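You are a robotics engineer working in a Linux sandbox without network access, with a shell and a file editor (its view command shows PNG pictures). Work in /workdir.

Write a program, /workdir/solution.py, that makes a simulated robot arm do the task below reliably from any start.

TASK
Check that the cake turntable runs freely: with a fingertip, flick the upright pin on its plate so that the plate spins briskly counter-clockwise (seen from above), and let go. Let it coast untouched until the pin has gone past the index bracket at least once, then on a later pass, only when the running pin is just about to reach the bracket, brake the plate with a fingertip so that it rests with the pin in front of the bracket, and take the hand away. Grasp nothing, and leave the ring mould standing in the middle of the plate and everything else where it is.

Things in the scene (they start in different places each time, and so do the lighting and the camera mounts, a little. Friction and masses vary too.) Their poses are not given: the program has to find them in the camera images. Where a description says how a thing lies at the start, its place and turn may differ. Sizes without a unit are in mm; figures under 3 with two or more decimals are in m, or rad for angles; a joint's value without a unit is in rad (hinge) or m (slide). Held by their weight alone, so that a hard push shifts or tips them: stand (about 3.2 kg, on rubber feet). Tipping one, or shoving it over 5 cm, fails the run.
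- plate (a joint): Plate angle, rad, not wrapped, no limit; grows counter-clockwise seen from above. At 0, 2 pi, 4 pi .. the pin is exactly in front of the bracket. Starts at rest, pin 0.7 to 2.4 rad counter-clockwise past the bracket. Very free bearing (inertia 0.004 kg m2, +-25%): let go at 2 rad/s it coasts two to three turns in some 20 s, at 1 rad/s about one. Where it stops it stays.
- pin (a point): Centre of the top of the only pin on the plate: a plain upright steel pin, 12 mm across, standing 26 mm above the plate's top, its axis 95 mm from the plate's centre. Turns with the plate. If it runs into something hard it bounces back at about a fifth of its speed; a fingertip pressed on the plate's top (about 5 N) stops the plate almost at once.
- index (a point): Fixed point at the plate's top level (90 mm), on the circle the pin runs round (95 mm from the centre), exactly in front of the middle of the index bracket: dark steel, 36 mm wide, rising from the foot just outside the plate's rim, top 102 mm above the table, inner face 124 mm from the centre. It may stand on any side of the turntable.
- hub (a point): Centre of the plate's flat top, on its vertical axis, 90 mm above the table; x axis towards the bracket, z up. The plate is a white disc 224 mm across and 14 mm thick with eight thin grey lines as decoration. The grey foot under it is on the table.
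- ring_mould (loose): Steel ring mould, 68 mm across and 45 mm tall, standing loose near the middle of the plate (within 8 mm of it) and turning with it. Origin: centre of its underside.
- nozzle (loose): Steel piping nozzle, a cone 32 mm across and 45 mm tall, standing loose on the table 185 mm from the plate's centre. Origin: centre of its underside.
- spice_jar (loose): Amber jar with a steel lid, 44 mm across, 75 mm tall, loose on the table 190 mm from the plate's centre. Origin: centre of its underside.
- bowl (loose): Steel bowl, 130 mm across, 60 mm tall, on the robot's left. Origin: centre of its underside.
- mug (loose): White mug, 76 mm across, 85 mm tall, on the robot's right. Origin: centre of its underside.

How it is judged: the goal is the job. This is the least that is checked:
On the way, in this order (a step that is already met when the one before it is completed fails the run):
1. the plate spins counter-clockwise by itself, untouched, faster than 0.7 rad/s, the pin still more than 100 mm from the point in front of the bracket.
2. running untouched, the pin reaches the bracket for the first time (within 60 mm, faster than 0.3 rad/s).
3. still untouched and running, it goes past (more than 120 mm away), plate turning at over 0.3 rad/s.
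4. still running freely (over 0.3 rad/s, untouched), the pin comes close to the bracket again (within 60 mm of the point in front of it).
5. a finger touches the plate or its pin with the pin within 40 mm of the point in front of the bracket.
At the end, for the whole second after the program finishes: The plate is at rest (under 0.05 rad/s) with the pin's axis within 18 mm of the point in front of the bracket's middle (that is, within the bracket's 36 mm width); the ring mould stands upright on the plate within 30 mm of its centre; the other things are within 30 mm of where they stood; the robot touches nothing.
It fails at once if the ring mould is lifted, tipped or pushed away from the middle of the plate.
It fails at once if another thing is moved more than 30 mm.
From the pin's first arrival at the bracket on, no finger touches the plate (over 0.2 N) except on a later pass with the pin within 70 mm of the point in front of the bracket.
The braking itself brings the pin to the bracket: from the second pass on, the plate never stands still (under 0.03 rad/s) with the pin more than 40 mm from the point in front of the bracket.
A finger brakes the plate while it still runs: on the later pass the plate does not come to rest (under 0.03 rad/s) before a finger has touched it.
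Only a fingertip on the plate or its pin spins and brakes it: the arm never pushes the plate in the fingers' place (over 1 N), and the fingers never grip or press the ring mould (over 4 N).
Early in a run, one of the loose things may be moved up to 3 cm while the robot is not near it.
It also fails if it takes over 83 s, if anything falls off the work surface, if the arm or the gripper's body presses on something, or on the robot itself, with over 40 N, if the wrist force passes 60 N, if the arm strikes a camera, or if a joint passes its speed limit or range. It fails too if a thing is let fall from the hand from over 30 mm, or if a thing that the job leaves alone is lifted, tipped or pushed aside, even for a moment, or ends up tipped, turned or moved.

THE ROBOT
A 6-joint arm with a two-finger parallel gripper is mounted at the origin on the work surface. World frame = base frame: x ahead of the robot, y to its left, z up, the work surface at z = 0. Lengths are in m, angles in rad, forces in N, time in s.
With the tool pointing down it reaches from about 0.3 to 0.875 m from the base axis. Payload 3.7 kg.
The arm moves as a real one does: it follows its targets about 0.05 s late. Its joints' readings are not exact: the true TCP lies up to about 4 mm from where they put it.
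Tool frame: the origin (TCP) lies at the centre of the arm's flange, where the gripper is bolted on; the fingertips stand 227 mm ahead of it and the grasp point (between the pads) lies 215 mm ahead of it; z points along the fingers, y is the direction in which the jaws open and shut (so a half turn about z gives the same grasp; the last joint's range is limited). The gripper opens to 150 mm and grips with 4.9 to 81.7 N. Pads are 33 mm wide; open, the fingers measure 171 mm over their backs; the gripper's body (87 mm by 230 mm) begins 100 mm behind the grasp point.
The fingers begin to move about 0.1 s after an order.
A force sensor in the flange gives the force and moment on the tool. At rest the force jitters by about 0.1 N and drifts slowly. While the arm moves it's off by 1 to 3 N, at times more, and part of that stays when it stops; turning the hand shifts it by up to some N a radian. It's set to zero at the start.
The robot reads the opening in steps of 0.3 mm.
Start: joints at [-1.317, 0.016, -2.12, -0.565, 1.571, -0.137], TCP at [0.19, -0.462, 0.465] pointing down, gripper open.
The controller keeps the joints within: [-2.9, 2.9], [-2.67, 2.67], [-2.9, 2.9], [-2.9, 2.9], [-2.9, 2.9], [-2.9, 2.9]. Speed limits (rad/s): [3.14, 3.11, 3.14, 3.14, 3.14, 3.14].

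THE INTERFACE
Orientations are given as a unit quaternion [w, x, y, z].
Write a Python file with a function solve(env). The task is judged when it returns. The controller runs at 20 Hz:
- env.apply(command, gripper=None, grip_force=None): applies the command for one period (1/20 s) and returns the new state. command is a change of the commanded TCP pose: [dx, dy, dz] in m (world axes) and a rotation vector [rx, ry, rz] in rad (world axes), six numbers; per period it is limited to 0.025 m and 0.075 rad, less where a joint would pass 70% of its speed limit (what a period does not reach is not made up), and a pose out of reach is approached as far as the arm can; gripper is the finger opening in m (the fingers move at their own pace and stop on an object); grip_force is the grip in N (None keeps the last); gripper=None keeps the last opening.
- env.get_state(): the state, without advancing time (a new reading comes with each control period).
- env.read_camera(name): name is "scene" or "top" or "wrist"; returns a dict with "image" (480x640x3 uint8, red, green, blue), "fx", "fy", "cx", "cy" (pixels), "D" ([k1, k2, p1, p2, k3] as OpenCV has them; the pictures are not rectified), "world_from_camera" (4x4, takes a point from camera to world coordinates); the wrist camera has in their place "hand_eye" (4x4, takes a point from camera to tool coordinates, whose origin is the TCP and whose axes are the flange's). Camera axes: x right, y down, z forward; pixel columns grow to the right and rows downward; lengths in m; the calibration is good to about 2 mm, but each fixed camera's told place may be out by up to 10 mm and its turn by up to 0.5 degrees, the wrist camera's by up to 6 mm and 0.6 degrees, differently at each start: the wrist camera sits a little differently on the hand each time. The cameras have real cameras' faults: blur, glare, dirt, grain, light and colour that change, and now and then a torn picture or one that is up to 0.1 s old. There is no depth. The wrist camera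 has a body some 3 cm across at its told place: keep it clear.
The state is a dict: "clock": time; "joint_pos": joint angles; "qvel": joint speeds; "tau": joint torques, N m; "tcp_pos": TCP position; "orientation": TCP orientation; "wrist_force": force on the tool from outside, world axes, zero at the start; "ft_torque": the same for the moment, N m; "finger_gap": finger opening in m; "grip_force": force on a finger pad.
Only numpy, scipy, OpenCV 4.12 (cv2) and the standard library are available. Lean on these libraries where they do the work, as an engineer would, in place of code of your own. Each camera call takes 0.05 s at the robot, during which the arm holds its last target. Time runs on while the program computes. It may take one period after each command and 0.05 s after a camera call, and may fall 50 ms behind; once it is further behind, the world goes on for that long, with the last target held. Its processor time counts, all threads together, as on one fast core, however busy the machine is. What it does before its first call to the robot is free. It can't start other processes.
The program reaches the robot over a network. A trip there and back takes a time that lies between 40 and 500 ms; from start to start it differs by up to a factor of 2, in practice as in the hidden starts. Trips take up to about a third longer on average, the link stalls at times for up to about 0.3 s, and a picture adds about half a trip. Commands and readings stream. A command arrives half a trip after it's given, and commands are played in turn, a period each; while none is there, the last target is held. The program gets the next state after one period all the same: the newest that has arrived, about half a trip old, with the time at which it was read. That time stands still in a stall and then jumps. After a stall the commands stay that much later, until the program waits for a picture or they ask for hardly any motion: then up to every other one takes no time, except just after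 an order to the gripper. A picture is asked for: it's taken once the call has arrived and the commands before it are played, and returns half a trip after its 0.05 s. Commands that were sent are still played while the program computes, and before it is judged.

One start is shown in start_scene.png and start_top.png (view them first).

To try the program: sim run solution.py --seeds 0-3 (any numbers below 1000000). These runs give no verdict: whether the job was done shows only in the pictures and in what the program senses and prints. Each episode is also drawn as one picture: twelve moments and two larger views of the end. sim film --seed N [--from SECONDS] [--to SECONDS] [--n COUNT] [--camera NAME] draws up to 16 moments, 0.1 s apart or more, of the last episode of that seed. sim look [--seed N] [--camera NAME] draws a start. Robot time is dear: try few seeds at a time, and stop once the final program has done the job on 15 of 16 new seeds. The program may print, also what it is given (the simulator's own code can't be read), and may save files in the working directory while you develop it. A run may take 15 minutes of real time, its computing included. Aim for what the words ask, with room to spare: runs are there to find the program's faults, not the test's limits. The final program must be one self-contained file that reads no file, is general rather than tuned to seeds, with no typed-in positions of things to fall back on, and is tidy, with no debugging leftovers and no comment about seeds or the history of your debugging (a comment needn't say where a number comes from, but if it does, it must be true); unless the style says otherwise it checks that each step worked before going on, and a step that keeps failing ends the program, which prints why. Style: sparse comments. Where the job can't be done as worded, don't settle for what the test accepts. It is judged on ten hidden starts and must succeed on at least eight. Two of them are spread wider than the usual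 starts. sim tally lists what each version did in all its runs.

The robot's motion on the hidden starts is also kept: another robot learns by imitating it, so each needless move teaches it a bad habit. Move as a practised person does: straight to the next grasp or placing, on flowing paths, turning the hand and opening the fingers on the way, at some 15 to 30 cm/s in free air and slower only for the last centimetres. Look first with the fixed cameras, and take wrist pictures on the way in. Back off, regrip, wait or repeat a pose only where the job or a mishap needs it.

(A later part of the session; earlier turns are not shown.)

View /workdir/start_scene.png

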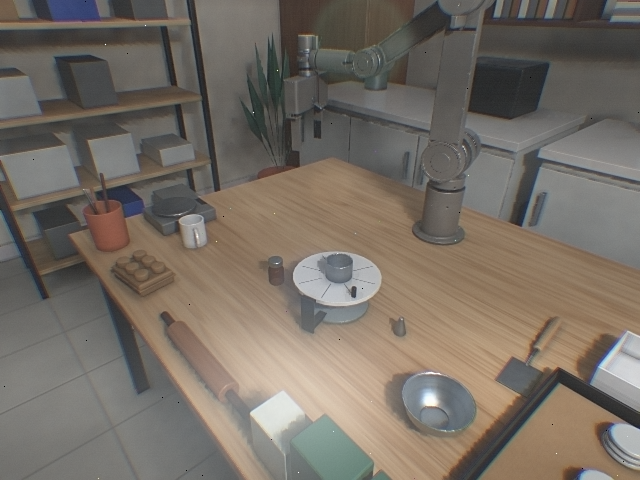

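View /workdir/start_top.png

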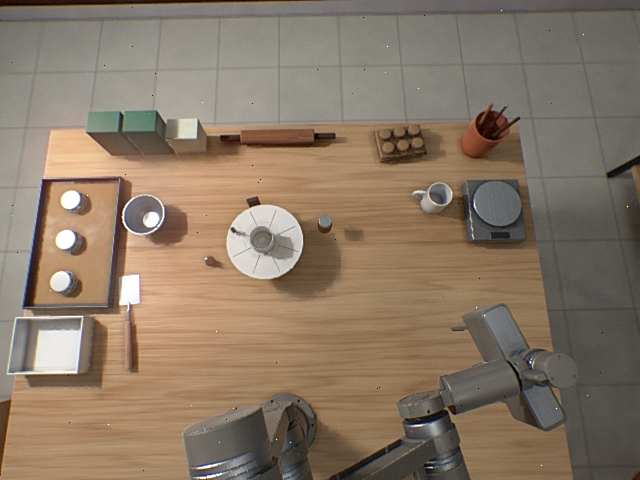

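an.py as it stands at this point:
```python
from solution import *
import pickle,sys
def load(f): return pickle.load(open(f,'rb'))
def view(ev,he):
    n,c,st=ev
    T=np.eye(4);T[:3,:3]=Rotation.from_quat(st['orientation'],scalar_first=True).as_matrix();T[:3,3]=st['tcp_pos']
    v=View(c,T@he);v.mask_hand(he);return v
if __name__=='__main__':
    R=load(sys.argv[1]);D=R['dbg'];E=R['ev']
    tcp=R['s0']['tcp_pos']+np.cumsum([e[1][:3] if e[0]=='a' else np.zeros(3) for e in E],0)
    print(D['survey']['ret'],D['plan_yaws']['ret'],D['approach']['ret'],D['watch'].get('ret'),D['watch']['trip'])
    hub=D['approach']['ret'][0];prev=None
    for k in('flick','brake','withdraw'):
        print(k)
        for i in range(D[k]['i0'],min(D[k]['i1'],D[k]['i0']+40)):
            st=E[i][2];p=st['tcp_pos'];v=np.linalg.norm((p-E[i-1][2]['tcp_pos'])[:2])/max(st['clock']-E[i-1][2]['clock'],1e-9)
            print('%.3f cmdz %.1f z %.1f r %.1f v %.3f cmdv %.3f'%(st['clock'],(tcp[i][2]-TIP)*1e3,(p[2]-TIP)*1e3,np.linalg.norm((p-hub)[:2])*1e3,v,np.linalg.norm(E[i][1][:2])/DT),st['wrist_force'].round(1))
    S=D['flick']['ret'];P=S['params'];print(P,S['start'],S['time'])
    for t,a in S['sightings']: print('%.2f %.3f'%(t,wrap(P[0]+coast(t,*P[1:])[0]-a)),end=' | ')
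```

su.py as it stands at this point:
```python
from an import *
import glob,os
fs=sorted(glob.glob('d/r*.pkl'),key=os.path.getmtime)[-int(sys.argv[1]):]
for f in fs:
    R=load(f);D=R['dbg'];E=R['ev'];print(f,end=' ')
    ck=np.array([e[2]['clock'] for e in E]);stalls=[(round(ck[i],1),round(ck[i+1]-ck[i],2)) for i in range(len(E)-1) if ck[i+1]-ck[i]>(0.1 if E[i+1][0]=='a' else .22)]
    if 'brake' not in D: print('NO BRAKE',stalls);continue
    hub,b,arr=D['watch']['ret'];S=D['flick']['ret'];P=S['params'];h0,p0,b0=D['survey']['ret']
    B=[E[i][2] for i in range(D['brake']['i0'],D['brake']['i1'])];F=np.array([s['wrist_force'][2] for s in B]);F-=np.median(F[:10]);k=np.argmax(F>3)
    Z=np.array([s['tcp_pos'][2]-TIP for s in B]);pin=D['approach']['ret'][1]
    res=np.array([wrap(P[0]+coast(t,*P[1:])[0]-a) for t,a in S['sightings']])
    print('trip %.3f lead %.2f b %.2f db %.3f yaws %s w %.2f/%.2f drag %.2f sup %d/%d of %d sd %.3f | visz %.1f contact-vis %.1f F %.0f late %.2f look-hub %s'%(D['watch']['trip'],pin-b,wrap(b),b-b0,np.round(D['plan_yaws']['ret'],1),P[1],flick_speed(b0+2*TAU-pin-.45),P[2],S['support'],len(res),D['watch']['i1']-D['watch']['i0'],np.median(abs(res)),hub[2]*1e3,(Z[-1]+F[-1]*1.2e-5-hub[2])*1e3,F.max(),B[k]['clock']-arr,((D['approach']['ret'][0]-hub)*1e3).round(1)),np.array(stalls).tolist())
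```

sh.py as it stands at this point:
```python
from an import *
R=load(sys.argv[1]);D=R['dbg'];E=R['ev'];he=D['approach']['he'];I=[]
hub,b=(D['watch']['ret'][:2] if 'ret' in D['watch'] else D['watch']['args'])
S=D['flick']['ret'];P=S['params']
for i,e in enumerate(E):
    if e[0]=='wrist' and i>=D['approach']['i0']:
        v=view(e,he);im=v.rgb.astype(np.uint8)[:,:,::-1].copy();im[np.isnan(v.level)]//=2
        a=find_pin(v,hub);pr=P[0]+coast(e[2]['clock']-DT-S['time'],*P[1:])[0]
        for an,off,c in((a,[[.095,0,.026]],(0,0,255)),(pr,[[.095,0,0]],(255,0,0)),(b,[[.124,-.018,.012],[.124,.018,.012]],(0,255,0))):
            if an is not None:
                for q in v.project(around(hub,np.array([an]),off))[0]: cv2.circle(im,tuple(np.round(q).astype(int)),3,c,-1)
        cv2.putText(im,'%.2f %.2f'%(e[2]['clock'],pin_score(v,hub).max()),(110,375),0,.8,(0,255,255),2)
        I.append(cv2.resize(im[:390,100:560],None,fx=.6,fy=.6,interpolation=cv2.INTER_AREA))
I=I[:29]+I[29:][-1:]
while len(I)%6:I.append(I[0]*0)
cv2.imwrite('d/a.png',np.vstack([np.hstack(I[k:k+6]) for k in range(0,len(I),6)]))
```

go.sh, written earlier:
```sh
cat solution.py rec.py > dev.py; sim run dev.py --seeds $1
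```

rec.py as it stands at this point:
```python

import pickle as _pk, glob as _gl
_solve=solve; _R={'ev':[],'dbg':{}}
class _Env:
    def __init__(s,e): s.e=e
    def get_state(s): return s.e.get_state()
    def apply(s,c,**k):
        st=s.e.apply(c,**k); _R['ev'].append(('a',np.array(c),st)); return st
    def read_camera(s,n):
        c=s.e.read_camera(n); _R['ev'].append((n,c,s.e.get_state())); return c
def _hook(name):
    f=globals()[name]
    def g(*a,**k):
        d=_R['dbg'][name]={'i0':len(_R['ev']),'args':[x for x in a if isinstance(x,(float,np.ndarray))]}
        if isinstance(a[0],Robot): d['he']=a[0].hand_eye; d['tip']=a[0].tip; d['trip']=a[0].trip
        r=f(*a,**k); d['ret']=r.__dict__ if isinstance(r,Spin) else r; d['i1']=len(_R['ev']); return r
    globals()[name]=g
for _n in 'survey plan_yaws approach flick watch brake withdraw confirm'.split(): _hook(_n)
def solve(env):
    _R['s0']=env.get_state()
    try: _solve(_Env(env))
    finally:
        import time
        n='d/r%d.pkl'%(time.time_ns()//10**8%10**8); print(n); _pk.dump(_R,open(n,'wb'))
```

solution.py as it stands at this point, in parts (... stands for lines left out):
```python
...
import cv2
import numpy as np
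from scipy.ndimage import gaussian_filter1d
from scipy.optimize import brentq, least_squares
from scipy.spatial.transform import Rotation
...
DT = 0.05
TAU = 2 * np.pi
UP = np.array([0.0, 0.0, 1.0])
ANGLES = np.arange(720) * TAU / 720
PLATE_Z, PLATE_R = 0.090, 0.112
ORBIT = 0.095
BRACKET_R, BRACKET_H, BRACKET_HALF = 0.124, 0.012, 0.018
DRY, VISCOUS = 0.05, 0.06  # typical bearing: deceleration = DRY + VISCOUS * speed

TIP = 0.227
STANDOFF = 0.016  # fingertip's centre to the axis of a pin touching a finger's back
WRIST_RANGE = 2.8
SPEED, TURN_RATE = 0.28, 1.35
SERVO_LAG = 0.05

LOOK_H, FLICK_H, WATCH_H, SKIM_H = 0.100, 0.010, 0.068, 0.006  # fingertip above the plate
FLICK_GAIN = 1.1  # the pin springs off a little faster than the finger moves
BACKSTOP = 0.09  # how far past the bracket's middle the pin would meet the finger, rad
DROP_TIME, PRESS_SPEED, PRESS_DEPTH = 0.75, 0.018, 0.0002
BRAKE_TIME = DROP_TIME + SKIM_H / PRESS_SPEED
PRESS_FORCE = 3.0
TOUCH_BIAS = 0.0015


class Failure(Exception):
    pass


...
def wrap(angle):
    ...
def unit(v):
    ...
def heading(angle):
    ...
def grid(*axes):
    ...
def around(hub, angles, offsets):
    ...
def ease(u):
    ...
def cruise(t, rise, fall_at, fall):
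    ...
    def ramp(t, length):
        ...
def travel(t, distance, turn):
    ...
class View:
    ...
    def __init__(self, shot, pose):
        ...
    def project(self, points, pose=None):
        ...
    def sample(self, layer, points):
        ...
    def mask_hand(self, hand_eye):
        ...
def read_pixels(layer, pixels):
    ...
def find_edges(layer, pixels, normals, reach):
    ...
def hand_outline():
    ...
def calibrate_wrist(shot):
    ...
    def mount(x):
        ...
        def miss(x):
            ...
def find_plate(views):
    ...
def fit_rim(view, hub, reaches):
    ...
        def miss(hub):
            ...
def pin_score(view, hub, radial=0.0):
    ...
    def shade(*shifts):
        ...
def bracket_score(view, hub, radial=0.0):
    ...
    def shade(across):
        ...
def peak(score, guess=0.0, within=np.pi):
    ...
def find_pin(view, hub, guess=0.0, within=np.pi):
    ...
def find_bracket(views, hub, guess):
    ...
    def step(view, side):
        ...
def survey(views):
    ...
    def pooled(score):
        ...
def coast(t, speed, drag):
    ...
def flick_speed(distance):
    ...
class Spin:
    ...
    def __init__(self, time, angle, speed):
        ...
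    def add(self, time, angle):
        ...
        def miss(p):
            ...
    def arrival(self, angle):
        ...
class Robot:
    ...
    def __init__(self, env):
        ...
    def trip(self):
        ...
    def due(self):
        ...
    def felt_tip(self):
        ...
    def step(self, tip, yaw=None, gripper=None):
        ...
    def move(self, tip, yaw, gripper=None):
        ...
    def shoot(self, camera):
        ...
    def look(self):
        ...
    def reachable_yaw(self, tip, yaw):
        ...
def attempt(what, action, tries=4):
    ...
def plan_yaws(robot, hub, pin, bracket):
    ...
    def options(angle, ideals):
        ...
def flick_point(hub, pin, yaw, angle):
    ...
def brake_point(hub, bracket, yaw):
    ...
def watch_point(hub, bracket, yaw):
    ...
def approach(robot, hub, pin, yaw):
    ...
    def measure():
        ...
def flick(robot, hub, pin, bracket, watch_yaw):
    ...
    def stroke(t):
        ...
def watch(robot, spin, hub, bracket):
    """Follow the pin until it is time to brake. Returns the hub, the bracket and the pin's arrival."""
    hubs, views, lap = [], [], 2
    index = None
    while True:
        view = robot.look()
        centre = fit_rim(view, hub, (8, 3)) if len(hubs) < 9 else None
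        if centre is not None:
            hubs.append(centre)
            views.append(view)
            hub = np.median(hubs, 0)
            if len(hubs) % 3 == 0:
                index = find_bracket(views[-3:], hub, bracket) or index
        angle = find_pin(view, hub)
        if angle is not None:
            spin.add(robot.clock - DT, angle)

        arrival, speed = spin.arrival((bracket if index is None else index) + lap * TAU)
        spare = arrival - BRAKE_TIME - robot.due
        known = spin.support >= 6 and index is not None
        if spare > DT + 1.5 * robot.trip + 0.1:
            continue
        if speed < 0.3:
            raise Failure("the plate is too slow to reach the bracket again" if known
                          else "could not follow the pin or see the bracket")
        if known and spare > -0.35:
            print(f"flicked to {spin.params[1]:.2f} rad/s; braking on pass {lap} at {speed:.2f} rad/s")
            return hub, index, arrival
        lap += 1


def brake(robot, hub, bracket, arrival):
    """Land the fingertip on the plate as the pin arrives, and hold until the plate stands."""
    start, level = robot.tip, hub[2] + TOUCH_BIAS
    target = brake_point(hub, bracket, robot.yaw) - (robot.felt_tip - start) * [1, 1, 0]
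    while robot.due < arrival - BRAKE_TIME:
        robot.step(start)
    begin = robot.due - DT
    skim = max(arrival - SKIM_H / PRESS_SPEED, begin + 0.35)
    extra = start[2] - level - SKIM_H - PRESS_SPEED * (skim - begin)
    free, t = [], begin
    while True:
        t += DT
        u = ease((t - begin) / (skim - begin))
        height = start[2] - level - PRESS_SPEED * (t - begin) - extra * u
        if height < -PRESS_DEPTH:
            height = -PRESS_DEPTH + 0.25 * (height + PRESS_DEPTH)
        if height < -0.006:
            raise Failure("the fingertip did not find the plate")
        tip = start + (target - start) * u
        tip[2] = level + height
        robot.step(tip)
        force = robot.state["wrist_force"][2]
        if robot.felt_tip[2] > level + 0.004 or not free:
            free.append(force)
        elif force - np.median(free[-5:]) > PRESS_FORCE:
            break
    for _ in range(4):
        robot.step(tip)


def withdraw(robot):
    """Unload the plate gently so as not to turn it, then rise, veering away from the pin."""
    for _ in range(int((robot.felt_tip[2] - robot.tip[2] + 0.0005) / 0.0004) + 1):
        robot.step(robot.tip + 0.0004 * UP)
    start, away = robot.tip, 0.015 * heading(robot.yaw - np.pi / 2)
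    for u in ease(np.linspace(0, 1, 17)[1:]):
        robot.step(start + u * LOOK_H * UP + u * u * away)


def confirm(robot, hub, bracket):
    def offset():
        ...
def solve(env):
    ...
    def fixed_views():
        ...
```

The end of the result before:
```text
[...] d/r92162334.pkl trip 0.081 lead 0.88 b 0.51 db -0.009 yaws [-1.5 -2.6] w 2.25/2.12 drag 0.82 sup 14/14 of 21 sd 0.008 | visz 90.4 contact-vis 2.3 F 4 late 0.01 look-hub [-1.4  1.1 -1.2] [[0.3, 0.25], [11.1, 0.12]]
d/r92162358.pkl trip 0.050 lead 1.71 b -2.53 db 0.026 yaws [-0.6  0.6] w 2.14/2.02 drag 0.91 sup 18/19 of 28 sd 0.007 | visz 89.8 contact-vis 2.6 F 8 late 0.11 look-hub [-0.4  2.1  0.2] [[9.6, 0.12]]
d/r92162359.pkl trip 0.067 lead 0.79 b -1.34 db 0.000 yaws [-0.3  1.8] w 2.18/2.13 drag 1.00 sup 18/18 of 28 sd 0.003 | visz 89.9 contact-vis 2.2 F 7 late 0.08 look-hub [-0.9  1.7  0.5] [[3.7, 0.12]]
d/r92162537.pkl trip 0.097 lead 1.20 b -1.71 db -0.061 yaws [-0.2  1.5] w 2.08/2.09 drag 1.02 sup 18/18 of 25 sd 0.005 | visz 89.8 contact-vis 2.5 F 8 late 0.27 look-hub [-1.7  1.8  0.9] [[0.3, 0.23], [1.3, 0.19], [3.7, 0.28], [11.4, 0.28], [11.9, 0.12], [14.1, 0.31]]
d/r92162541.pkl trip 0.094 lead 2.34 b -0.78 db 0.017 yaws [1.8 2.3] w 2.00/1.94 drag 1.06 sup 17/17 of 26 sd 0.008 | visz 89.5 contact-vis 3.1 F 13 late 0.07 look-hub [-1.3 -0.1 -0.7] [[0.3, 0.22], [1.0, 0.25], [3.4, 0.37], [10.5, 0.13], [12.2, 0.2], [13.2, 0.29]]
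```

```bash
cd /workdir; cat solution.py > probe.py; cat >> probe.py <<'E'
def solve(env):
    R=Robot(env); he=calibrate_wrist(R.shoot('wrist')); S=[];G=[]
    for goal in (0.0,0.15):
        for i in range(4): R.step(R.tip,gripper=goal); G.append((R.state['clock'],R.state['finger_gap']))
        for i in range(4): c=R.shoot('wrist'); S.append((c,R.clock)); G.append((R.state['clock'],R.state['finger_gap']))
        for i in range(6): R.step(R.tip); G.append((R.state['clock'],R.state['finger_gap']))
    print('trip',R.trip);G=np.array(G)
    for c,t in S:
        v=View(c,he);gs=np.arange(.02,.152,.0005);sc=[]
        for g in gs:
            f=lambda d:v.sample(v.level,grid(np.linspace(-.012,.012,9),[-g/2-.0007-d,g/2+.0007+d],[TIP])[None]).mean()
            sc.append(f(-.0007)-f(.0007))
        g=gs[np.argmax(sc)];ts=np.arange(t-.25,t+.03,.002);e=abs(np.interp(ts,*G.T)-g)
        print('%.3f gap %.4f age %.3f'%(t,g,t-ts[e.argmin()]))
E
sim run probe.py --seeds 4; sim run probe.py --seeds 7
```

```bash
cd /workdir; for f in 92162358 92162334 92162325; do python3 an.py d/r$f.pkl | awk '/^brake/{p=1} /^withdraw/{p=0} p' | tail -16; python3 an.py d/r$f.pkl | head -1| tail -c 80; done
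```

```text
seed 4: ran (3.48 s, 0.12 s of it while the program computed)
  peaks (forces smoothed over 0.04 s; joint_speed as a share of its limit): {'wrist_N': 0.19, 'joint_speed': 0.01}
  printed:
    trip 0.04446666666666668
    0.417 gap 0.1490 age 0.158
    0.542 gap 0.1175 age 0.074
    0.650 gap 0.0980 age 0.072
    0.775 gap 0.0760 age 0.072
    1.392 gap 0.1150 age -0.028
    1.508 gap 0.0275 age 0.098
    1.625 gap 0.0515 age 0.076
    1.742 gap 0.0715 age 0.080
seed 4 drawn, picture: /workdir/pics/film_22_4.png
1 run
seed 7: ran (3.98 s, 0.12 s of it while the program computed)
  peaks (forces smoothed over 0.04 s; joint_speed as a share of its limit): {'wrist_N': 0.18, 'joint_speed': 0.01}
  printed:
    trip 0.0722
    0.483 gap 0.1390 age 0.092
    0.642 gap 0.1130 age 0.090
    0.800 gap 0.0830 age 0.078
    0.950 gap 0.0560 age 0.076
    1.750 gap 0.0905 age -0.028
    1.900 gap 0.0375 age 0.082
    2.058 gap 0.0635 age 0.092
    2.217 gap 0.0905 age 0.098
seed 7 drawn, picture: /workdir/pics/film_23_7.png
1 run
```

```text
9.900 cmdz 97.4 z 105.2 r 93.1 v 0.015 cmdv 0.001 [-0.8  1.6 -0. ]
9.942 cmdz 96.5 z 102.0 r 93.5 v 0.019 cmdv 0.000 [-1.4  1.8 -0.6]
9.992 cmdz 95.6 z 98.9 r 93.8 v 0.014 cmdv 0.000 [-1.3  2.3  0. ]
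10.050 cmdz 94.7 z 97.2 r 93.9 v 0.003 cmdv 0.000 [-1.2  2.6  0.4]
10.100 cmdz 93.8 z 96.7 r 93.9 v 0.004 cmdv 0.000 [-0.8  2.3 -0.3]
10.150 cmdz 92.9 z 96.5 r 93.8 v 0.004 cmdv 0.000 [-1.1  2.1 -0.2]
10.192 cmdz 92.0 z 96.1 r 93.8 v 0.002 cmdv 0.000 [-1.1  1.9  0. ]
10.250 cmdz 91.1 z 95.2 r 93.8 v 0.000 cmdv 0.000 [-1.2  1.5 -0.1]
10.292 cmdz 90.8 z 94.4 r 93.8 v 0.001 cmdv 0.000 [-1.   1.9 -0.3]
10.350 cmdz 90.6 z 93.1 r 93.8 v 0.001 cmdv 0.000 [-1.2  2.4 -0.2]
10.392 cmdz 90.4 z 92.5 r 93.8 v 0.002 cmdv 0.000 [-1.1  3.1 -0.1]
10.442 cmdz 90.2 z 92.2 r 93.8 v 0.002 cmdv 0.000 [-2.6  1.3  7.9]
10.500 cmdz 90.2 z 92.2 r 93.8 v 0.001 cmdv 0.000 [-3.1  1.3  6.3]
10.542 cmdz 90.2 z 92.2 r 93.8 v 0.001 cmdv 0.000 [-3.1  1.2  6.1]
10.592 cmdz 90.2 z 92.2 r 93.8 v 0.001 cmdv 0.000 [-3.2  1.   7. ]
10.642 cmdz 90.2 z 92.2 r 93.8 v 0.001 cmdv 0.000 [-3.1  1.1  7. ]
.float64(3.752457891787808), np.float64(10.33550601317855)) 0.05000000000000015
10.758 cmdz 99.8 z 105.0 r 90.9 v 0.035 cmdv 0.011 [ 0.1 -2.1 -1.7]
10.808 cmdz 98.5 z 101.5 r 91.5 v 0.025 cmdv 0.004 [-0.  -2.3 -1.2]
10.850 cmdz 97.6 z 99.6 r 91.8 v 0.016 cmdv 0.000 [ 0.2 -1.8 -0.7]
10.908 cmdz 96.7 z 98.2 r 92.0 v 0.007 cmdv 0.000 [-0.1 -2.3 -0.3]
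10.958 cmdz 95.8 z 98.0 r 92.2 v 0.004 cmdv 0.000 [-0.4 -2.  -0.5]
11.000 cmdz 94.9 z 98.2 r 92.2 v 0.003 cmdv 0.000 [ 0.3 -2.4 -0.4]
11.058 cmdz 94.0 z 98.1 r 92.3 v 0.001 cmdv 0.000 [-0.3 -2.3  0.1]
11.083 cmdz 93.1 z 97.9 r 92.3 v 0.001 cmdv 0.000 [ 0.4 -2.1 -0.7]
11.083 cmdz 92.2 z 97.9 r 92.3 v 0.000 cmdv 0.000 [ 0.4 -2.1 -0.7]
11.208 cmdz 91.6 z 95.3 r 92.1 v 0.002 cmdv 0.000 [ 0.3 -2.3 -0.7]
11.258 cmdz 91.4 z 94.9 r 92.0 v 0.001 cmdv 0.000 [-0.3 -2.5 -0.8]
11.308 cmdz 91.2 z 94.4 r 92.1 v 0.001 cmdv 0.000 [-6.3 -1.6  3.9]
11.358 cmdz 91.2 z 93.5 r 92.1 v 0.001 cmdv 0.000 [ 0.1 -1.8 -0.5]
11.408 cmdz 91.2 z 92.7 r 92.1 v 0.000 cmdv 0.000 [ 0.8 -3.5  2.3]
11.458 cmdz 91.2 z 92.6 r 92.1 v 0.002 cmdv 0.000 [-1.5 -3.6  3.2]
11.508 cmdz 91.2 z 92.6 r 92.1 v 0.000 cmdv 0.000 [-1.9 -3.2  3.2]
loat64(0.5061454830783556), np.float64(11.296170586622132)) 0.08053333333333342
9.367 cmdz 98.8 z 102.2 r 92.8 v 0.023 cmdv 0.007 [ 6.3 -0.1  0. ]
9.408 cmdz 97.7 z 99.7 r 93.1 v 0.014 cmdv 0.001 [6.  0.5 0. ]
9.467 cmdz 96.8 z 97.8 r 93.2 v 0.004 cmdv 0.000 [ 6.6 -0.6  0.3]
9.508 cmdz 95.9 z 97.4 r 93.2 v 0.003 cmdv 0.000 [ 6.3 -0.4  0.8]
9.558 cmdz 95.0 z 97.3 r 93.0 v 0.005 cmdv 0.000 [ 6.5 -0.7  0.8]
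9.617 cmdz 94.1 z 97.1 r 92.9 v 0.003 cmdv 0.000 [ 6.5 -1.   0.8]
9.658 cmdz 93.2 z 96.5 r 92.9 v 0.001 cmdv 0.000 [ 7.2 -0.5  1. ]
9.717 cmdz 92.3 z 95.5 r 93.0 v 0.001 cmdv 0.000 [ 6.5 -0.4  0.4]
9.767 cmdz 91.4 z 94.4 r 93.0 v 0.001 cmdv 0.000 [ 6.4 -0.4  0.3]
9.817 cmdz 91.1 z 93.3 r 93.0 v 0.001 cmdv 0.000 [ 7.2 -1.   0.2]
9.867 cmdz 90.9 z 92.6 r 93.0 v 0.002 cmdv 0.000 [ 8.9 -3.3  3.4]
9.917 cmdz 90.7 z 92.1 r 93.0 v 0.000 cmdv 0.000 [ 4.7 -2.2  8.6]
9.967 cmdz 90.7 z 92.1 r 93.0 v 0.001 cmdv 0.000 [ 4.9 -2.1  5.2]
10.017 cmdz 90.7 z 92.1 r 93.0 v 0.000 cmdv 0.000 [ 4.4 -2.1  5.9]
10.058 cmdz 90.7 z 92.1 r 93.0 v 0.000 cmdv 0.000 [ 4.3 -1.8  5.9]
10.108 cmdz 90.7 z 92.1 r 93.0 v 0.000 cmdv 0.000 [ 4.5 -1.8  5.8]
loat64(3.6826447217080354), np.float64(9.853108475211506)) 0.049966666666666736
```

```bash
cd /workdir; python3 - <<'E'
s=open('solution.py').read()
a=s.index('def brake(');b=s.index('def withdraw')
s=s[:a]+'''def brake(robot, hub, bracket, arrival):
    """Land the fingertip on the plate as the pin arrives, and press until the plate stands."""
    start, level = robot.tip, hub[2] + TOUCH_BIAS
    across = (brake_point(hub, bracket, robot.yaw) - robot.felt_tip) * [1, 1, 0]
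    while robot.due < arrival - BRAKE_TIME:
        robot.step(start)
    begin = robot.due - DT
    drop = max(arrival - SKIM_H / PRESS_SPEED - begin, 0.55)
    down = start[2] - level - SKIM_H - PRESS_SPEED * drop
    t, free = 0.0, []
    while robot.tip[2] > level:
        t += DT
        tip = start + ease(t / drop) * (across - down * UP) - PRESS_SPEED * t * UP
        robot.step(np.r_[tip[:2], max(tip[2], level)])
        free.append(robot.state["wrist_force"][2])
    unloaded = np.median(free[-8:-1])

    # A knock from the pin also shows as force, so the press has to last.
    held, read_at = 0, None
    while held < 5:
        if robot.tip[2] < level - 0.006:
            raise Failure("the fingertip did not find the plate")
        fresh, read_at = robot.state["clock"] != read_at, robot.state["clock"]
        if fresh:
            held = held + 1 if robot.state["wrist_force"][2] - unloaded > PRESS_FORCE else 0
        robot.step(robot.tip - (CREEP_SPEED * DT * UP if fresh and not held else 0))


'''+s[b:]
s=s.replace("DROP_TIME, PRESS_SPEED, PRESS_DEPTH = 0.75, 0.018, 0.0002","DROP_TIME, PRESS_SPEED, CREEP_SPEED = 0.75, 0.018, 0.004")
s=s.replace("TOUCH_BIAS = 0.0015","TOUCH_BIAS = 0.0012  # a target this far above the plate as seen just meets it")
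s=s.replace("SERVO_LAG = 0.05","SERVO_LAG = 0.06").replace("FLICK_GAIN = 1.1 ","FLICK_GAIN = 1.13 ")
s=s.replace("spin.add(robot.clock - DT, angle)","spin.add(robot.clock - DT - robot.trip / 2, angle)")
open('solution.py','w').write(s)
E
sed -i 's/\[2\]\[.clock.\]-DT-S/[2]["clock"]-DT-.03-S/' sh.py
cat > t5.py <<'E'
from an import *
import glob,os
def margins(top,scene):
    views=[View(c,c['world_from_camera']) for c in(top,scene)];hubs=find_plate(views);h,p,b=survey(views);out=''
    for score,ang,w in((pin_score,p,.25),(bracket_score,b,.3)):
        each=[gaussian_filter1d(np.max([score(v,h,r) for r in np.linspace(-.006,.006,5)],0),4,mode='wrap') for v,h in zip(views,hubs)];S=sum(each)
        lead=(ANGLES-b if score is pin_score else p-ANGLES)%TAU
        far=(abs(wrap(ANGLES-ang))>w)&(lead>.45)&(lead<2.8);i=np.argmin(abs(wrap(ANGLES-ang)));j=np.argmax(S*far)
        out+=' | %.2f+%.2f  2nd %.2f+%.2f at %.2f'%(each[0][i],each[1][i],each[0][j],each[1][j],wrap(ANGLES[j]-ang))
    return out
if len(sys.argv)<2:
  for f in sorted(glob.glob('d/p*.pkl')):
    o=load(f);print(f,margins(o['top'],o['scene']))
else:
  for f in sorted(glob.glob('d/r*.pkl'),key=os.path.getmtime)[-int(sys.argv[1]):]:
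    E=load(f)['ev'];print(f,margins(E[0][1],E[1][1]))
E
python3 t5.py; bash go.sh 8-13; python3 su.py 6
```

```text
d/p00.pkl  | 0.14+0.95  2nd 0.01+0.37 at 0.25 | 0.45+1.06  2nd 0.07+0.00 at 1.10
d/p01.pkl  | 0.63+0.68  2nd 0.08+0.00 at -0.51 | 0.01+0.80  2nd 0.13+0.50 at -1.00
d/p02.pkl  | 0.75+0.84  2nd 0.00+0.39 at 0.25 | 0.58+1.16  2nd 0.12+0.00 at -1.04
d/p03.pkl  | 0.78+0.86  2nd 0.02+0.00 at 0.28 | 1.04+0.34  2nd 0.05+0.00 at -1.90
d/p04.pkl  | 0.80+0.75  2nd 0.00+0.49 at 0.25 | 0.29+1.24  2nd 0.37+0.03 at -1.05
d/p05.pkl  | 1.00+1.51  2nd 0.31+0.53 at -0.25 | 0.34+1.25  2nd 0.00+0.48 at -1.88
d/p06.pkl  | 0.93+1.37  2nd 0.01+0.01 at -1.45 | 0.49+0.40  2nd 0.01+0.39 at 0.94
d/p07.pkl  | 0.90+0.81  2nd 0.00+0.32 at -0.25 | 0.01+0.69  2nd 0.54+0.00 at -0.31
d/p08.pkl  | 0.91+0.76  2nd 0.02+0.00 at 0.44 | 0.84+1.02  2nd 0.11+0.24 at -0.63
d/p09.pkl  | 0.77+0.82  2nd 0.01+0.00 at 0.25 | 0.53+0.71  2nd 0.00+0.09 at -0.45
d/p10.pkl  | 0.77+0.87  2nd 0.00+0.39 at 0.25 | 0.47+1.21  2nd 0.07+0.01 at 0.58
d/p11.pkl  | 0.41+0.69  2nd 0.00+0.03 at -0.49 | 0.23+1.37  2nd 0.25+0.00 at -1.11
seed 8: ran (14.88 s, 0.07 s of it while the program computed)
  peaks (forces smoothed over 0.04 s; joint_speed as a share of its limit): {'wrist_N': 6.1, 'joint_speed': 0.39}
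  printed:
    flicked to 2.03 rad/s; braking on pass 2 at 0.95 rad/s
    done: the pin rests +7.5 mm from the bracket's middle
    d/r92163968.pkl
seed 9: ran (13.86 s, 0.07 s of it while the program computed)
  peaks (forces smoothed over 0.04 s; joint_speed as a share of its limit): {'wrist_N': 5.8, 'joint_speed': 0.4}
  printed:
    flicked to 2.03 rad/s; braking on pass 2 at 1.26 rad/s
    done: the pin rests +7.5 mm from the bracket's middle
    d/r92163928.pkl
seed 10: ran (13.23 s, 0.07 s of it while the program computed)
  peaks (forces smoothed over 0.04 s; joint_speed as a share of its limit): {'wrist_N': 5.77, 'joint_speed': 0.5}
  printed:
    flicked to 2.05 rad/s; braking on pass 2 at 1.37 rad/s
    done: the pin rests -9.9 mm from the bracket's middle
    d/r92163903.pkl
seed 11: ran (14.21 s, 0.07 s of it while the program computed)
  peaks (forces smoothed over 0.04 s; joint_speed as a share of its limit): {'wrist_N': 8.76, 'joint_speed': 0.42}
  printed:
    flicked to 2.19 rad/s; braking on pass 2 at 1.07 rad/s
    done: the pin rests -1.7 mm from the bracket's middle
    d/r92163913.pkl
seed 12: stopped at 31.13 s: the program stopped with an error, or used up its computing time (31.13 s, 0.07 s of it while the program computed)
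  peaks (forces smoothed over 0.04 s; joint_speed as a share of its limit): {'wrist_N': 3.86, 'joint_speed': 0.45}
  printed:
    Traceback (most recent call last):
      File "/workdir/dev.py", line 594, in solve
        n='d/r%d.pkl'%(time.time_ns()//10**8%10**8); print(n); _pk.dump(_R,open(n,'wb'))
                                                               ~~~~~~~~^^^^^^^^^^^^^^^^^
    OSError: [Errno 27] File too large
    gave up: could not follow the pin or see the bracket
    d/r92164588.pkl
seed 13: ran (15.17 s, 0.07 s of it while the program computed)
  peaks (forces smoothed over 0.04 s; joint_speed as a share of its limit): {'wrist_N': 5.61, 'joint_speed': 0.45}
  printed:
    flicked to 2.05 rad/s; braking on pass 2 at 1.25 rad/s
    done: the pin rests -7.5 mm from the bracket's middle
    d/r92164084.pkl
seed 8 drawn, picture: /workdir/pics/film_29_8.png
seed 9 drawn, picture: /workdir/pics/film_29_9.png
seed 10 drawn, picture: /workdir/pics/film_29_10.png
seed 11 drawn, picture: /workdir/pics/film_29_11.png
seed 12 drawn, picture: /workdir/pics/film_29_12.png
seed 13 drawn, picture: /workdir/pics/film_29_13.png
6 run
d/r92163903.pkl trip 0.089 lead 1.57 b -2.17 db 0.009 yaws [-0.4  1. ] w 2.05/2.04 drag 0.72 sup 13/13 of 20 sd 0.008 | visz 89.7 contact-vis 2.6 F 7 late 0.01 look-hub [-0.6  2.2  0.5] [[0.9, 0.17], [2.7, 0.23], [4.8, 0.26], [5.5, 0.17], [5.8, 0.37]]
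d/r92163913.pkl trip 0.072 lead 0.97 b -2.92 db 0.017 yaws [-1.7  0.2] w 2.19/2.11 drag 1.07 sup 15/16 of 22 sd 0.007 | visz 89.9 contact-vis 2.2 F 8 late 0.04 look-hub [1.3 1.4 0.2] [[0.3, 0.23], [3.7, 0.27], [6.1, 0.33]]
d/r92163928.pkl trip 0.081 lead 1.91 b 1.73 db -0.026 yaws [-2.4 -1.4] w 2.03/2.00 drag 0.83 sup 14/14 of 22 sd 0.006 | visz 90.2 contact-vis 2.1 F 10 late 0.01 look-hub [ 1.4 -1.2 -0.3] [[0.3, 0.23], [12.1, 0.14], [12.3, 0.27]]
d/r92163968.pkl trip 0.078 lead 2.16 b 1.80 db 0.000 yaws [-2.1 -1.3] w 2.03/1.97 drag 1.15 sup 23/23 of 33 sd 0.008 | visz 90.3 contact-vis 1.9 F 6 late 0.03 look-hub [ 1.7 -1.  -0. ] [[2.2, 0.25], [3.2, 0.36], [11.0, 0.25]]
d/r92164084.pkl trip 0.061 lead 0.82 b -1.48 db -0.061 yaws [-0.4  1.7] w 2.05/2.14 drag 0.78 sup 15/15 of 24 sd 0.005 | visz 89.8 contact-vis 2.8 F 7 late 0.03 look-hub [-1.2  1.8  1.1] [[6.8, 0.15], [7.3, 0.26], [10.9, 0.12], [13.5, 0.35]]
Traceback (most recent call last):
  File "/workdir/su.py", line 5, in <module>
    R=load(f);D=R['dbg'];E=R['ev'];print(f,end=' ')
  File "/workdir/an.py", line 3, in load
    def load(f): return pickle.load(open(f,'rb'))
                        ~~~~~~~~~~~^^^^^^^^^^^^^^
_pickle.UnpicklingError: pickle data was truncated
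```

View /workdir/pics/film_29_12.png

```bash
cd /workdir; rm d/r92164588.pkl; sed -i 's/min(D\[k\]\[.i1.\],D\[k\]\[.i0.\]+40)/D[k]["i1"]/' an.py; for f in 92163903 92164084 92163928; do python3 an.py d/r$f.pkl > d/o.txt; awk '/^withdraw/{exit} {print}' d/o.txt | tail -14;  head -1 d/o.txt| tail -c 80; tail -2 d/o.txt; echo; done
python3 - <<'E'
s=open('rec.py').read()
s=s.replace("_R['ev'].append((n,c,s.e.get_state()))","_R['ev'].append((n if sum(e[0]!='a' for e in _R['ev'])<48 else 'x',c if sum(e[0]!='a' for e in _R['ev'])<48 else None,s.e.get_state()))")
open('rec.py','w').write(s)
E
bash go.sh 12; python3 sh.py $(ls -t d/r*.pkl|head -1)
```

View /workdir/d/a.png

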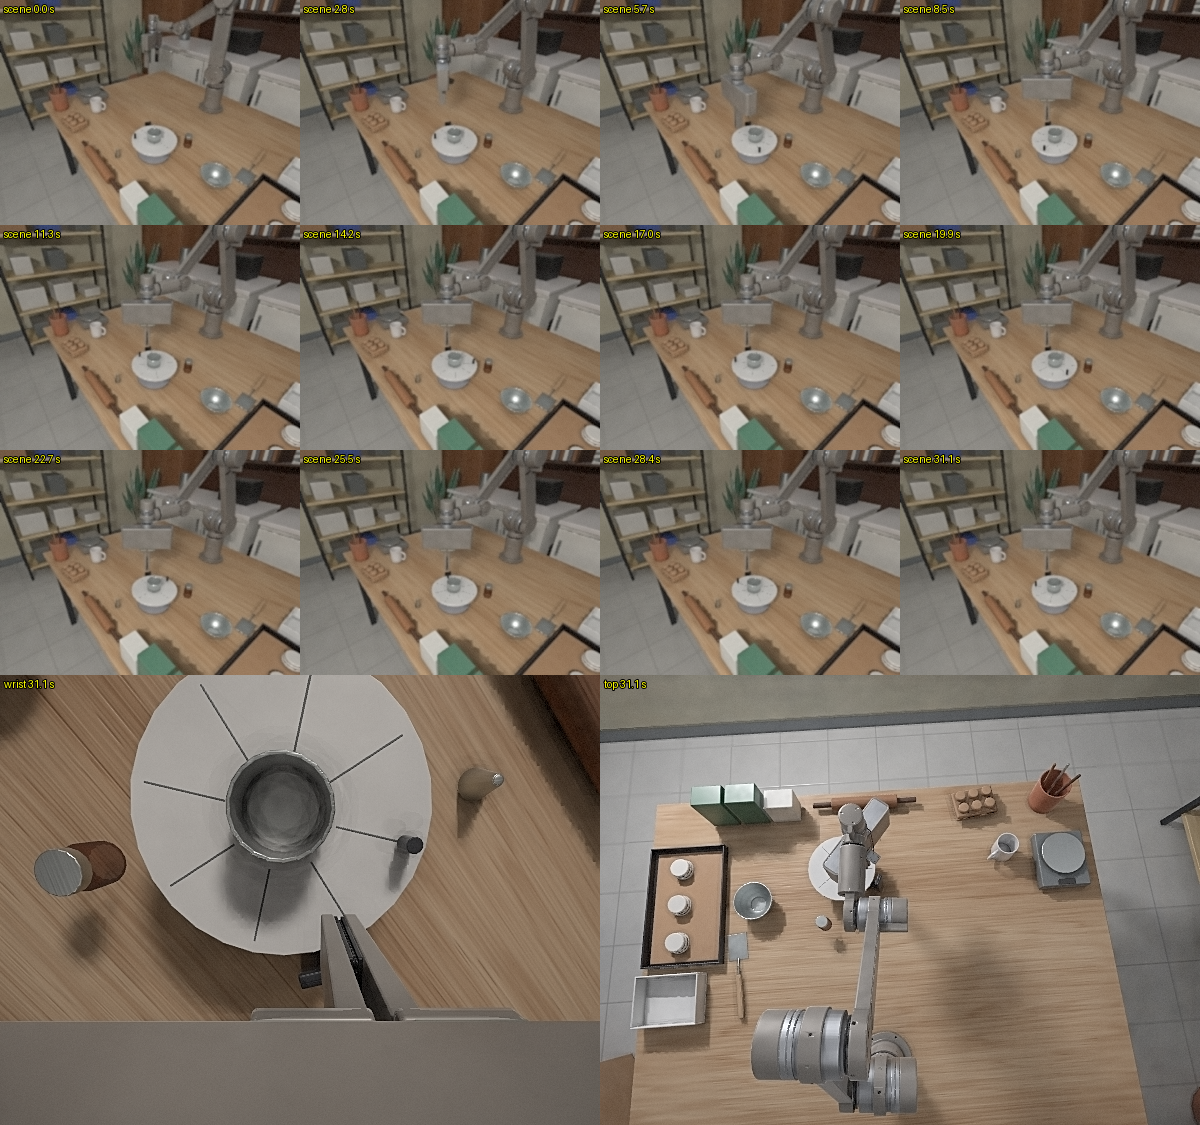

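```text
9.992 cmdz 95.5 z 97.2 r 94.1 v 0.002 cmdv 0.000 [ 2.3 -2.7  0.1]
10.033 cmdz 94.6 z 97.0 r 94.1 v 0.004 cmdv 0.000 [ 2.1 -2.5  0.3]
10.083 cmdz 93.7 z 96.8 r 94.2 v 0.004 cmdv 0.000 [ 1.9 -2.6  0.5]
10.133 cmdz 92.8 z 96.4 r 94.2 v 0.002 cmdv 0.000 [ 2.3 -2.4  0.4]
10.183 cmdz 91.9 z 95.7 r 94.2 v 0.000 cmdv 0.000 [ 2.1 -2.7  0.2]
10.233 cmdz 91.0 z 94.7 r 94.2 v 0.001 cmdv 0.000 [ 2.6 -2.7  0.6]
10.283 cmdz 90.9 z 93.6 r 94.2 v 0.001 cmdv 0.000 [ 2.6 -2.2  0.5]
10.333 cmdz 90.7 z 92.5 r 94.2 v 0.001 cmdv 0.000 [ 2.7 -2.7  0.1]
10.383 cmdz 90.5 z 92.2 r 94.2 v 0.003 cmdv 0.000 [ 1.9 -1.1  7.4]
10.433 cmdz 90.5 z 92.2 r 94.2 v 0.001 cmdv 0.000 [ 2.5 -1.4  6.1]
10.483 cmdz 90.5 z 92.2 r 94.2 v 0.000 cmdv 0.000 [ 2.5 -1.1  5.5]
10.533 cmdz 90.5 z 92.2 r 94.2 v 0.000 cmdv 0.000 [ 2.2 -1.   5.3]
10.583 cmdz 90.5 z 92.2 r 94.2 v 0.000 cmdv 0.000 [ 2.3 -1.   5.3]
10.633 cmdz 90.5 z 92.2 r 94.2 v 0.000 cmdv 0.000 [ 2.2 -1.2  5.4]
p.float64(4.110250388446646), np.float64(10.3723540432838)) 0.08889999999999998
[6.23236015 2.0479563  0.72468572] 6.041870011312239 4.2072
1.82 -0.008 | 1.97 -0.008 | 2.13 0.007 | 2.73 -0.002 | 2.89 0.008 | 3.03 -0.005 | 3.19 0.009 | 3.34 0.006 | 3.51 0.010 | 3.64 -0.016 | 4.40 0.002 | 4.56 0.008 | 4.69 -0.014 | 
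11.700 cmdz 95.6 z 97.9 r 93.2 v 0.007 cmdv 0.000 [ 6.1 -2.2  0.1]
11.750 cmdz 94.7 z 97.3 r 93.2 v 0.002 cmdv 0.000 [ 6.2 -1.5  0.1]
11.792 cmdz 93.8 z 97.0 r 93.3 v 0.004 cmdv 0.000 [ 6.5 -1.8  0.7]
11.850 cmdz 92.9 z 96.7 r 93.3 v 0.004 cmdv 0.000 [ 6.8 -1.8  0.7]
11.900 cmdz 92.0 z 96.2 r 93.3 v 0.002 cmdv 0.000 [ 6.9 -1.9  0.7]
11.950 cmdz 91.1 z 95.3 r 93.3 v 0.000 cmdv 0.000 [ 7.2 -1.8  0.6]
12.000 cmdz 91.0 z 94.2 r 93.3 v 0.001 cmdv 0.000 [ 6.9 -1.6 -0.1]
12.050 cmdz 90.8 z 93.1 r 93.3 v 0.001 cmdv 0.000 [ 6.8 -2.1 -0.1]
12.100 cmdz 90.6 z 92.5 r 93.3 v 0.002 cmdv 0.000 [ 5.3 -1.5  7.5]
12.150 cmdz 90.6 z 92.5 r 93.3 v 0.001 cmdv 0.000 [ 5.9 -1.1  5.2]
12.200 cmdz 90.6 z 92.6 r 93.3 v 0.000 cmdv 0.000 [ 6.1 -1.   5.1]
12.250 cmdz 90.6 z 92.6 r 93.3 v 0.000 cmdv 0.000 [ 6.2 -0.7  5.1]
12.292 cmdz 90.6 z 92.5 r 93.3 v 0.000 cmdv 0.000 [ 6.2 -0.6  5.4]
12.342 cmdz 90.6 z 92.6 r 93.3 v 0.000 cmdv 0.000 [ 6.2 -0.7  5.3]
loat64(4.799655442984406), np.float64(12.070059542568272)) 0.061100000000000126
[6.10635091 2.04586722 0.7763632 ] 6.0028759480812 5.1544
2.36 -0.008 | 2.49 -0.003 | 2.62 -0.000 | 2.77 0.006 | 3.29 -0.005 | 3.43 0.003 | 3.56 0.009 | 3.68 -0.009 | 3.82 0.010 | 3.94 -0.003 | 4.08 0.008 | 4.21 -0.001 | 5.15 -0.001 | 5.28 -0.007 | 5.42 0.001 | 
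10.567 cmdz 95.8 z 97.3 r 93.3 v 0.005 cmdv 0.000 [-0.7 -0.5 -0.5]
10.617 cmdz 94.9 z 97.1 r 93.3 v 0.001 cmdv 0.000 [-0.6 -0.7 -0.7]
10.667 cmdz 94.0 z 97.0 r 93.3 v 0.000 cmdv 0.000 [-0.7 -0.9 -0.5]
10.717 cmdz 93.1 z 96.7 r 93.3 v 0.000 cmdv 0.000 [-0.7 -0.9 -0.2]
10.767 cmdz 92.2 z 96.0 r 93.3 v 0.000 cmdv 0.000 [-0.6 -1.1  0.4]
10.808 cmdz 91.4 z 95.3 r 93.3 v 0.000 cmdv 0.000 [-0.5 -0.6 -0.1]
10.867 cmdz 91.2 z 94.0 r 93.3 v 0.000 cmdv 0.000 [-0.2 -0.8  0.2]
10.917 cmdz 91.0 z 93.0 r 93.3 v 0.000 cmdv 0.000 [-0.3 -0.8 -0.3]
10.958 cmdz 90.8 z 92.2 r 93.4 v 0.001 cmdv 0.000 [-8.  -2.6  9.9]
11.017 cmdz 90.8 z 92.3 r 93.3 v 0.003 cmdv 0.000 [-0.3  0.7  3.2]
11.058 cmdz 90.8 z 92.2 r 93.3 v 0.000 cmdv 0.000 [-1.1  0.6  4.6]
11.117 cmdz 90.8 z 92.2 r 93.3 v 0.000 cmdv 0.000 [-1.4  0.6  5.3]
11.167 cmdz 90.8 z 92.2 r 93.3 v 0.000 cmdv 0.000 [-1.6  0.7  5.1]
11.208 cmdz 90.8 z 92.2 r 93.3 v 0.000 cmdv 0.000 [-1.4  0.6  5. ]
loat64(1.7278759594743862), np.float64(10.950525477021545)) 0.08053333333333333
[4.05936217 2.03229281 0.83467554] 3.991529284189152 4.648833333333333
1.40 0.005 | 1.56 0.004 | 1.71 -0.022 | 1.88 -0.012 | 2.05 0.017 | 2.70 0.003 | 2.87 0.009 | 3.03 -0.010 | 3.20 0.006 | 3.35 -0.002 | 3.52 -0.001 | 4.51 0.005 | 4.67 0.006 | 4.83 -0.012 | 
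seed 12: ran (32.3 s, 0.07 s of it while the program computed)
  peaks (forces smoothed over 0.04 s; joint_speed as a share of its limit): {'wrist_N': 3.85, 'joint_speed': 0.45}
  printed:
    gave up: could not follow the pin or see the bracket
    d/r92165408.pkl
seed 12 drawn, picture: /workdir/pics/film_30_12.png
1 run
```

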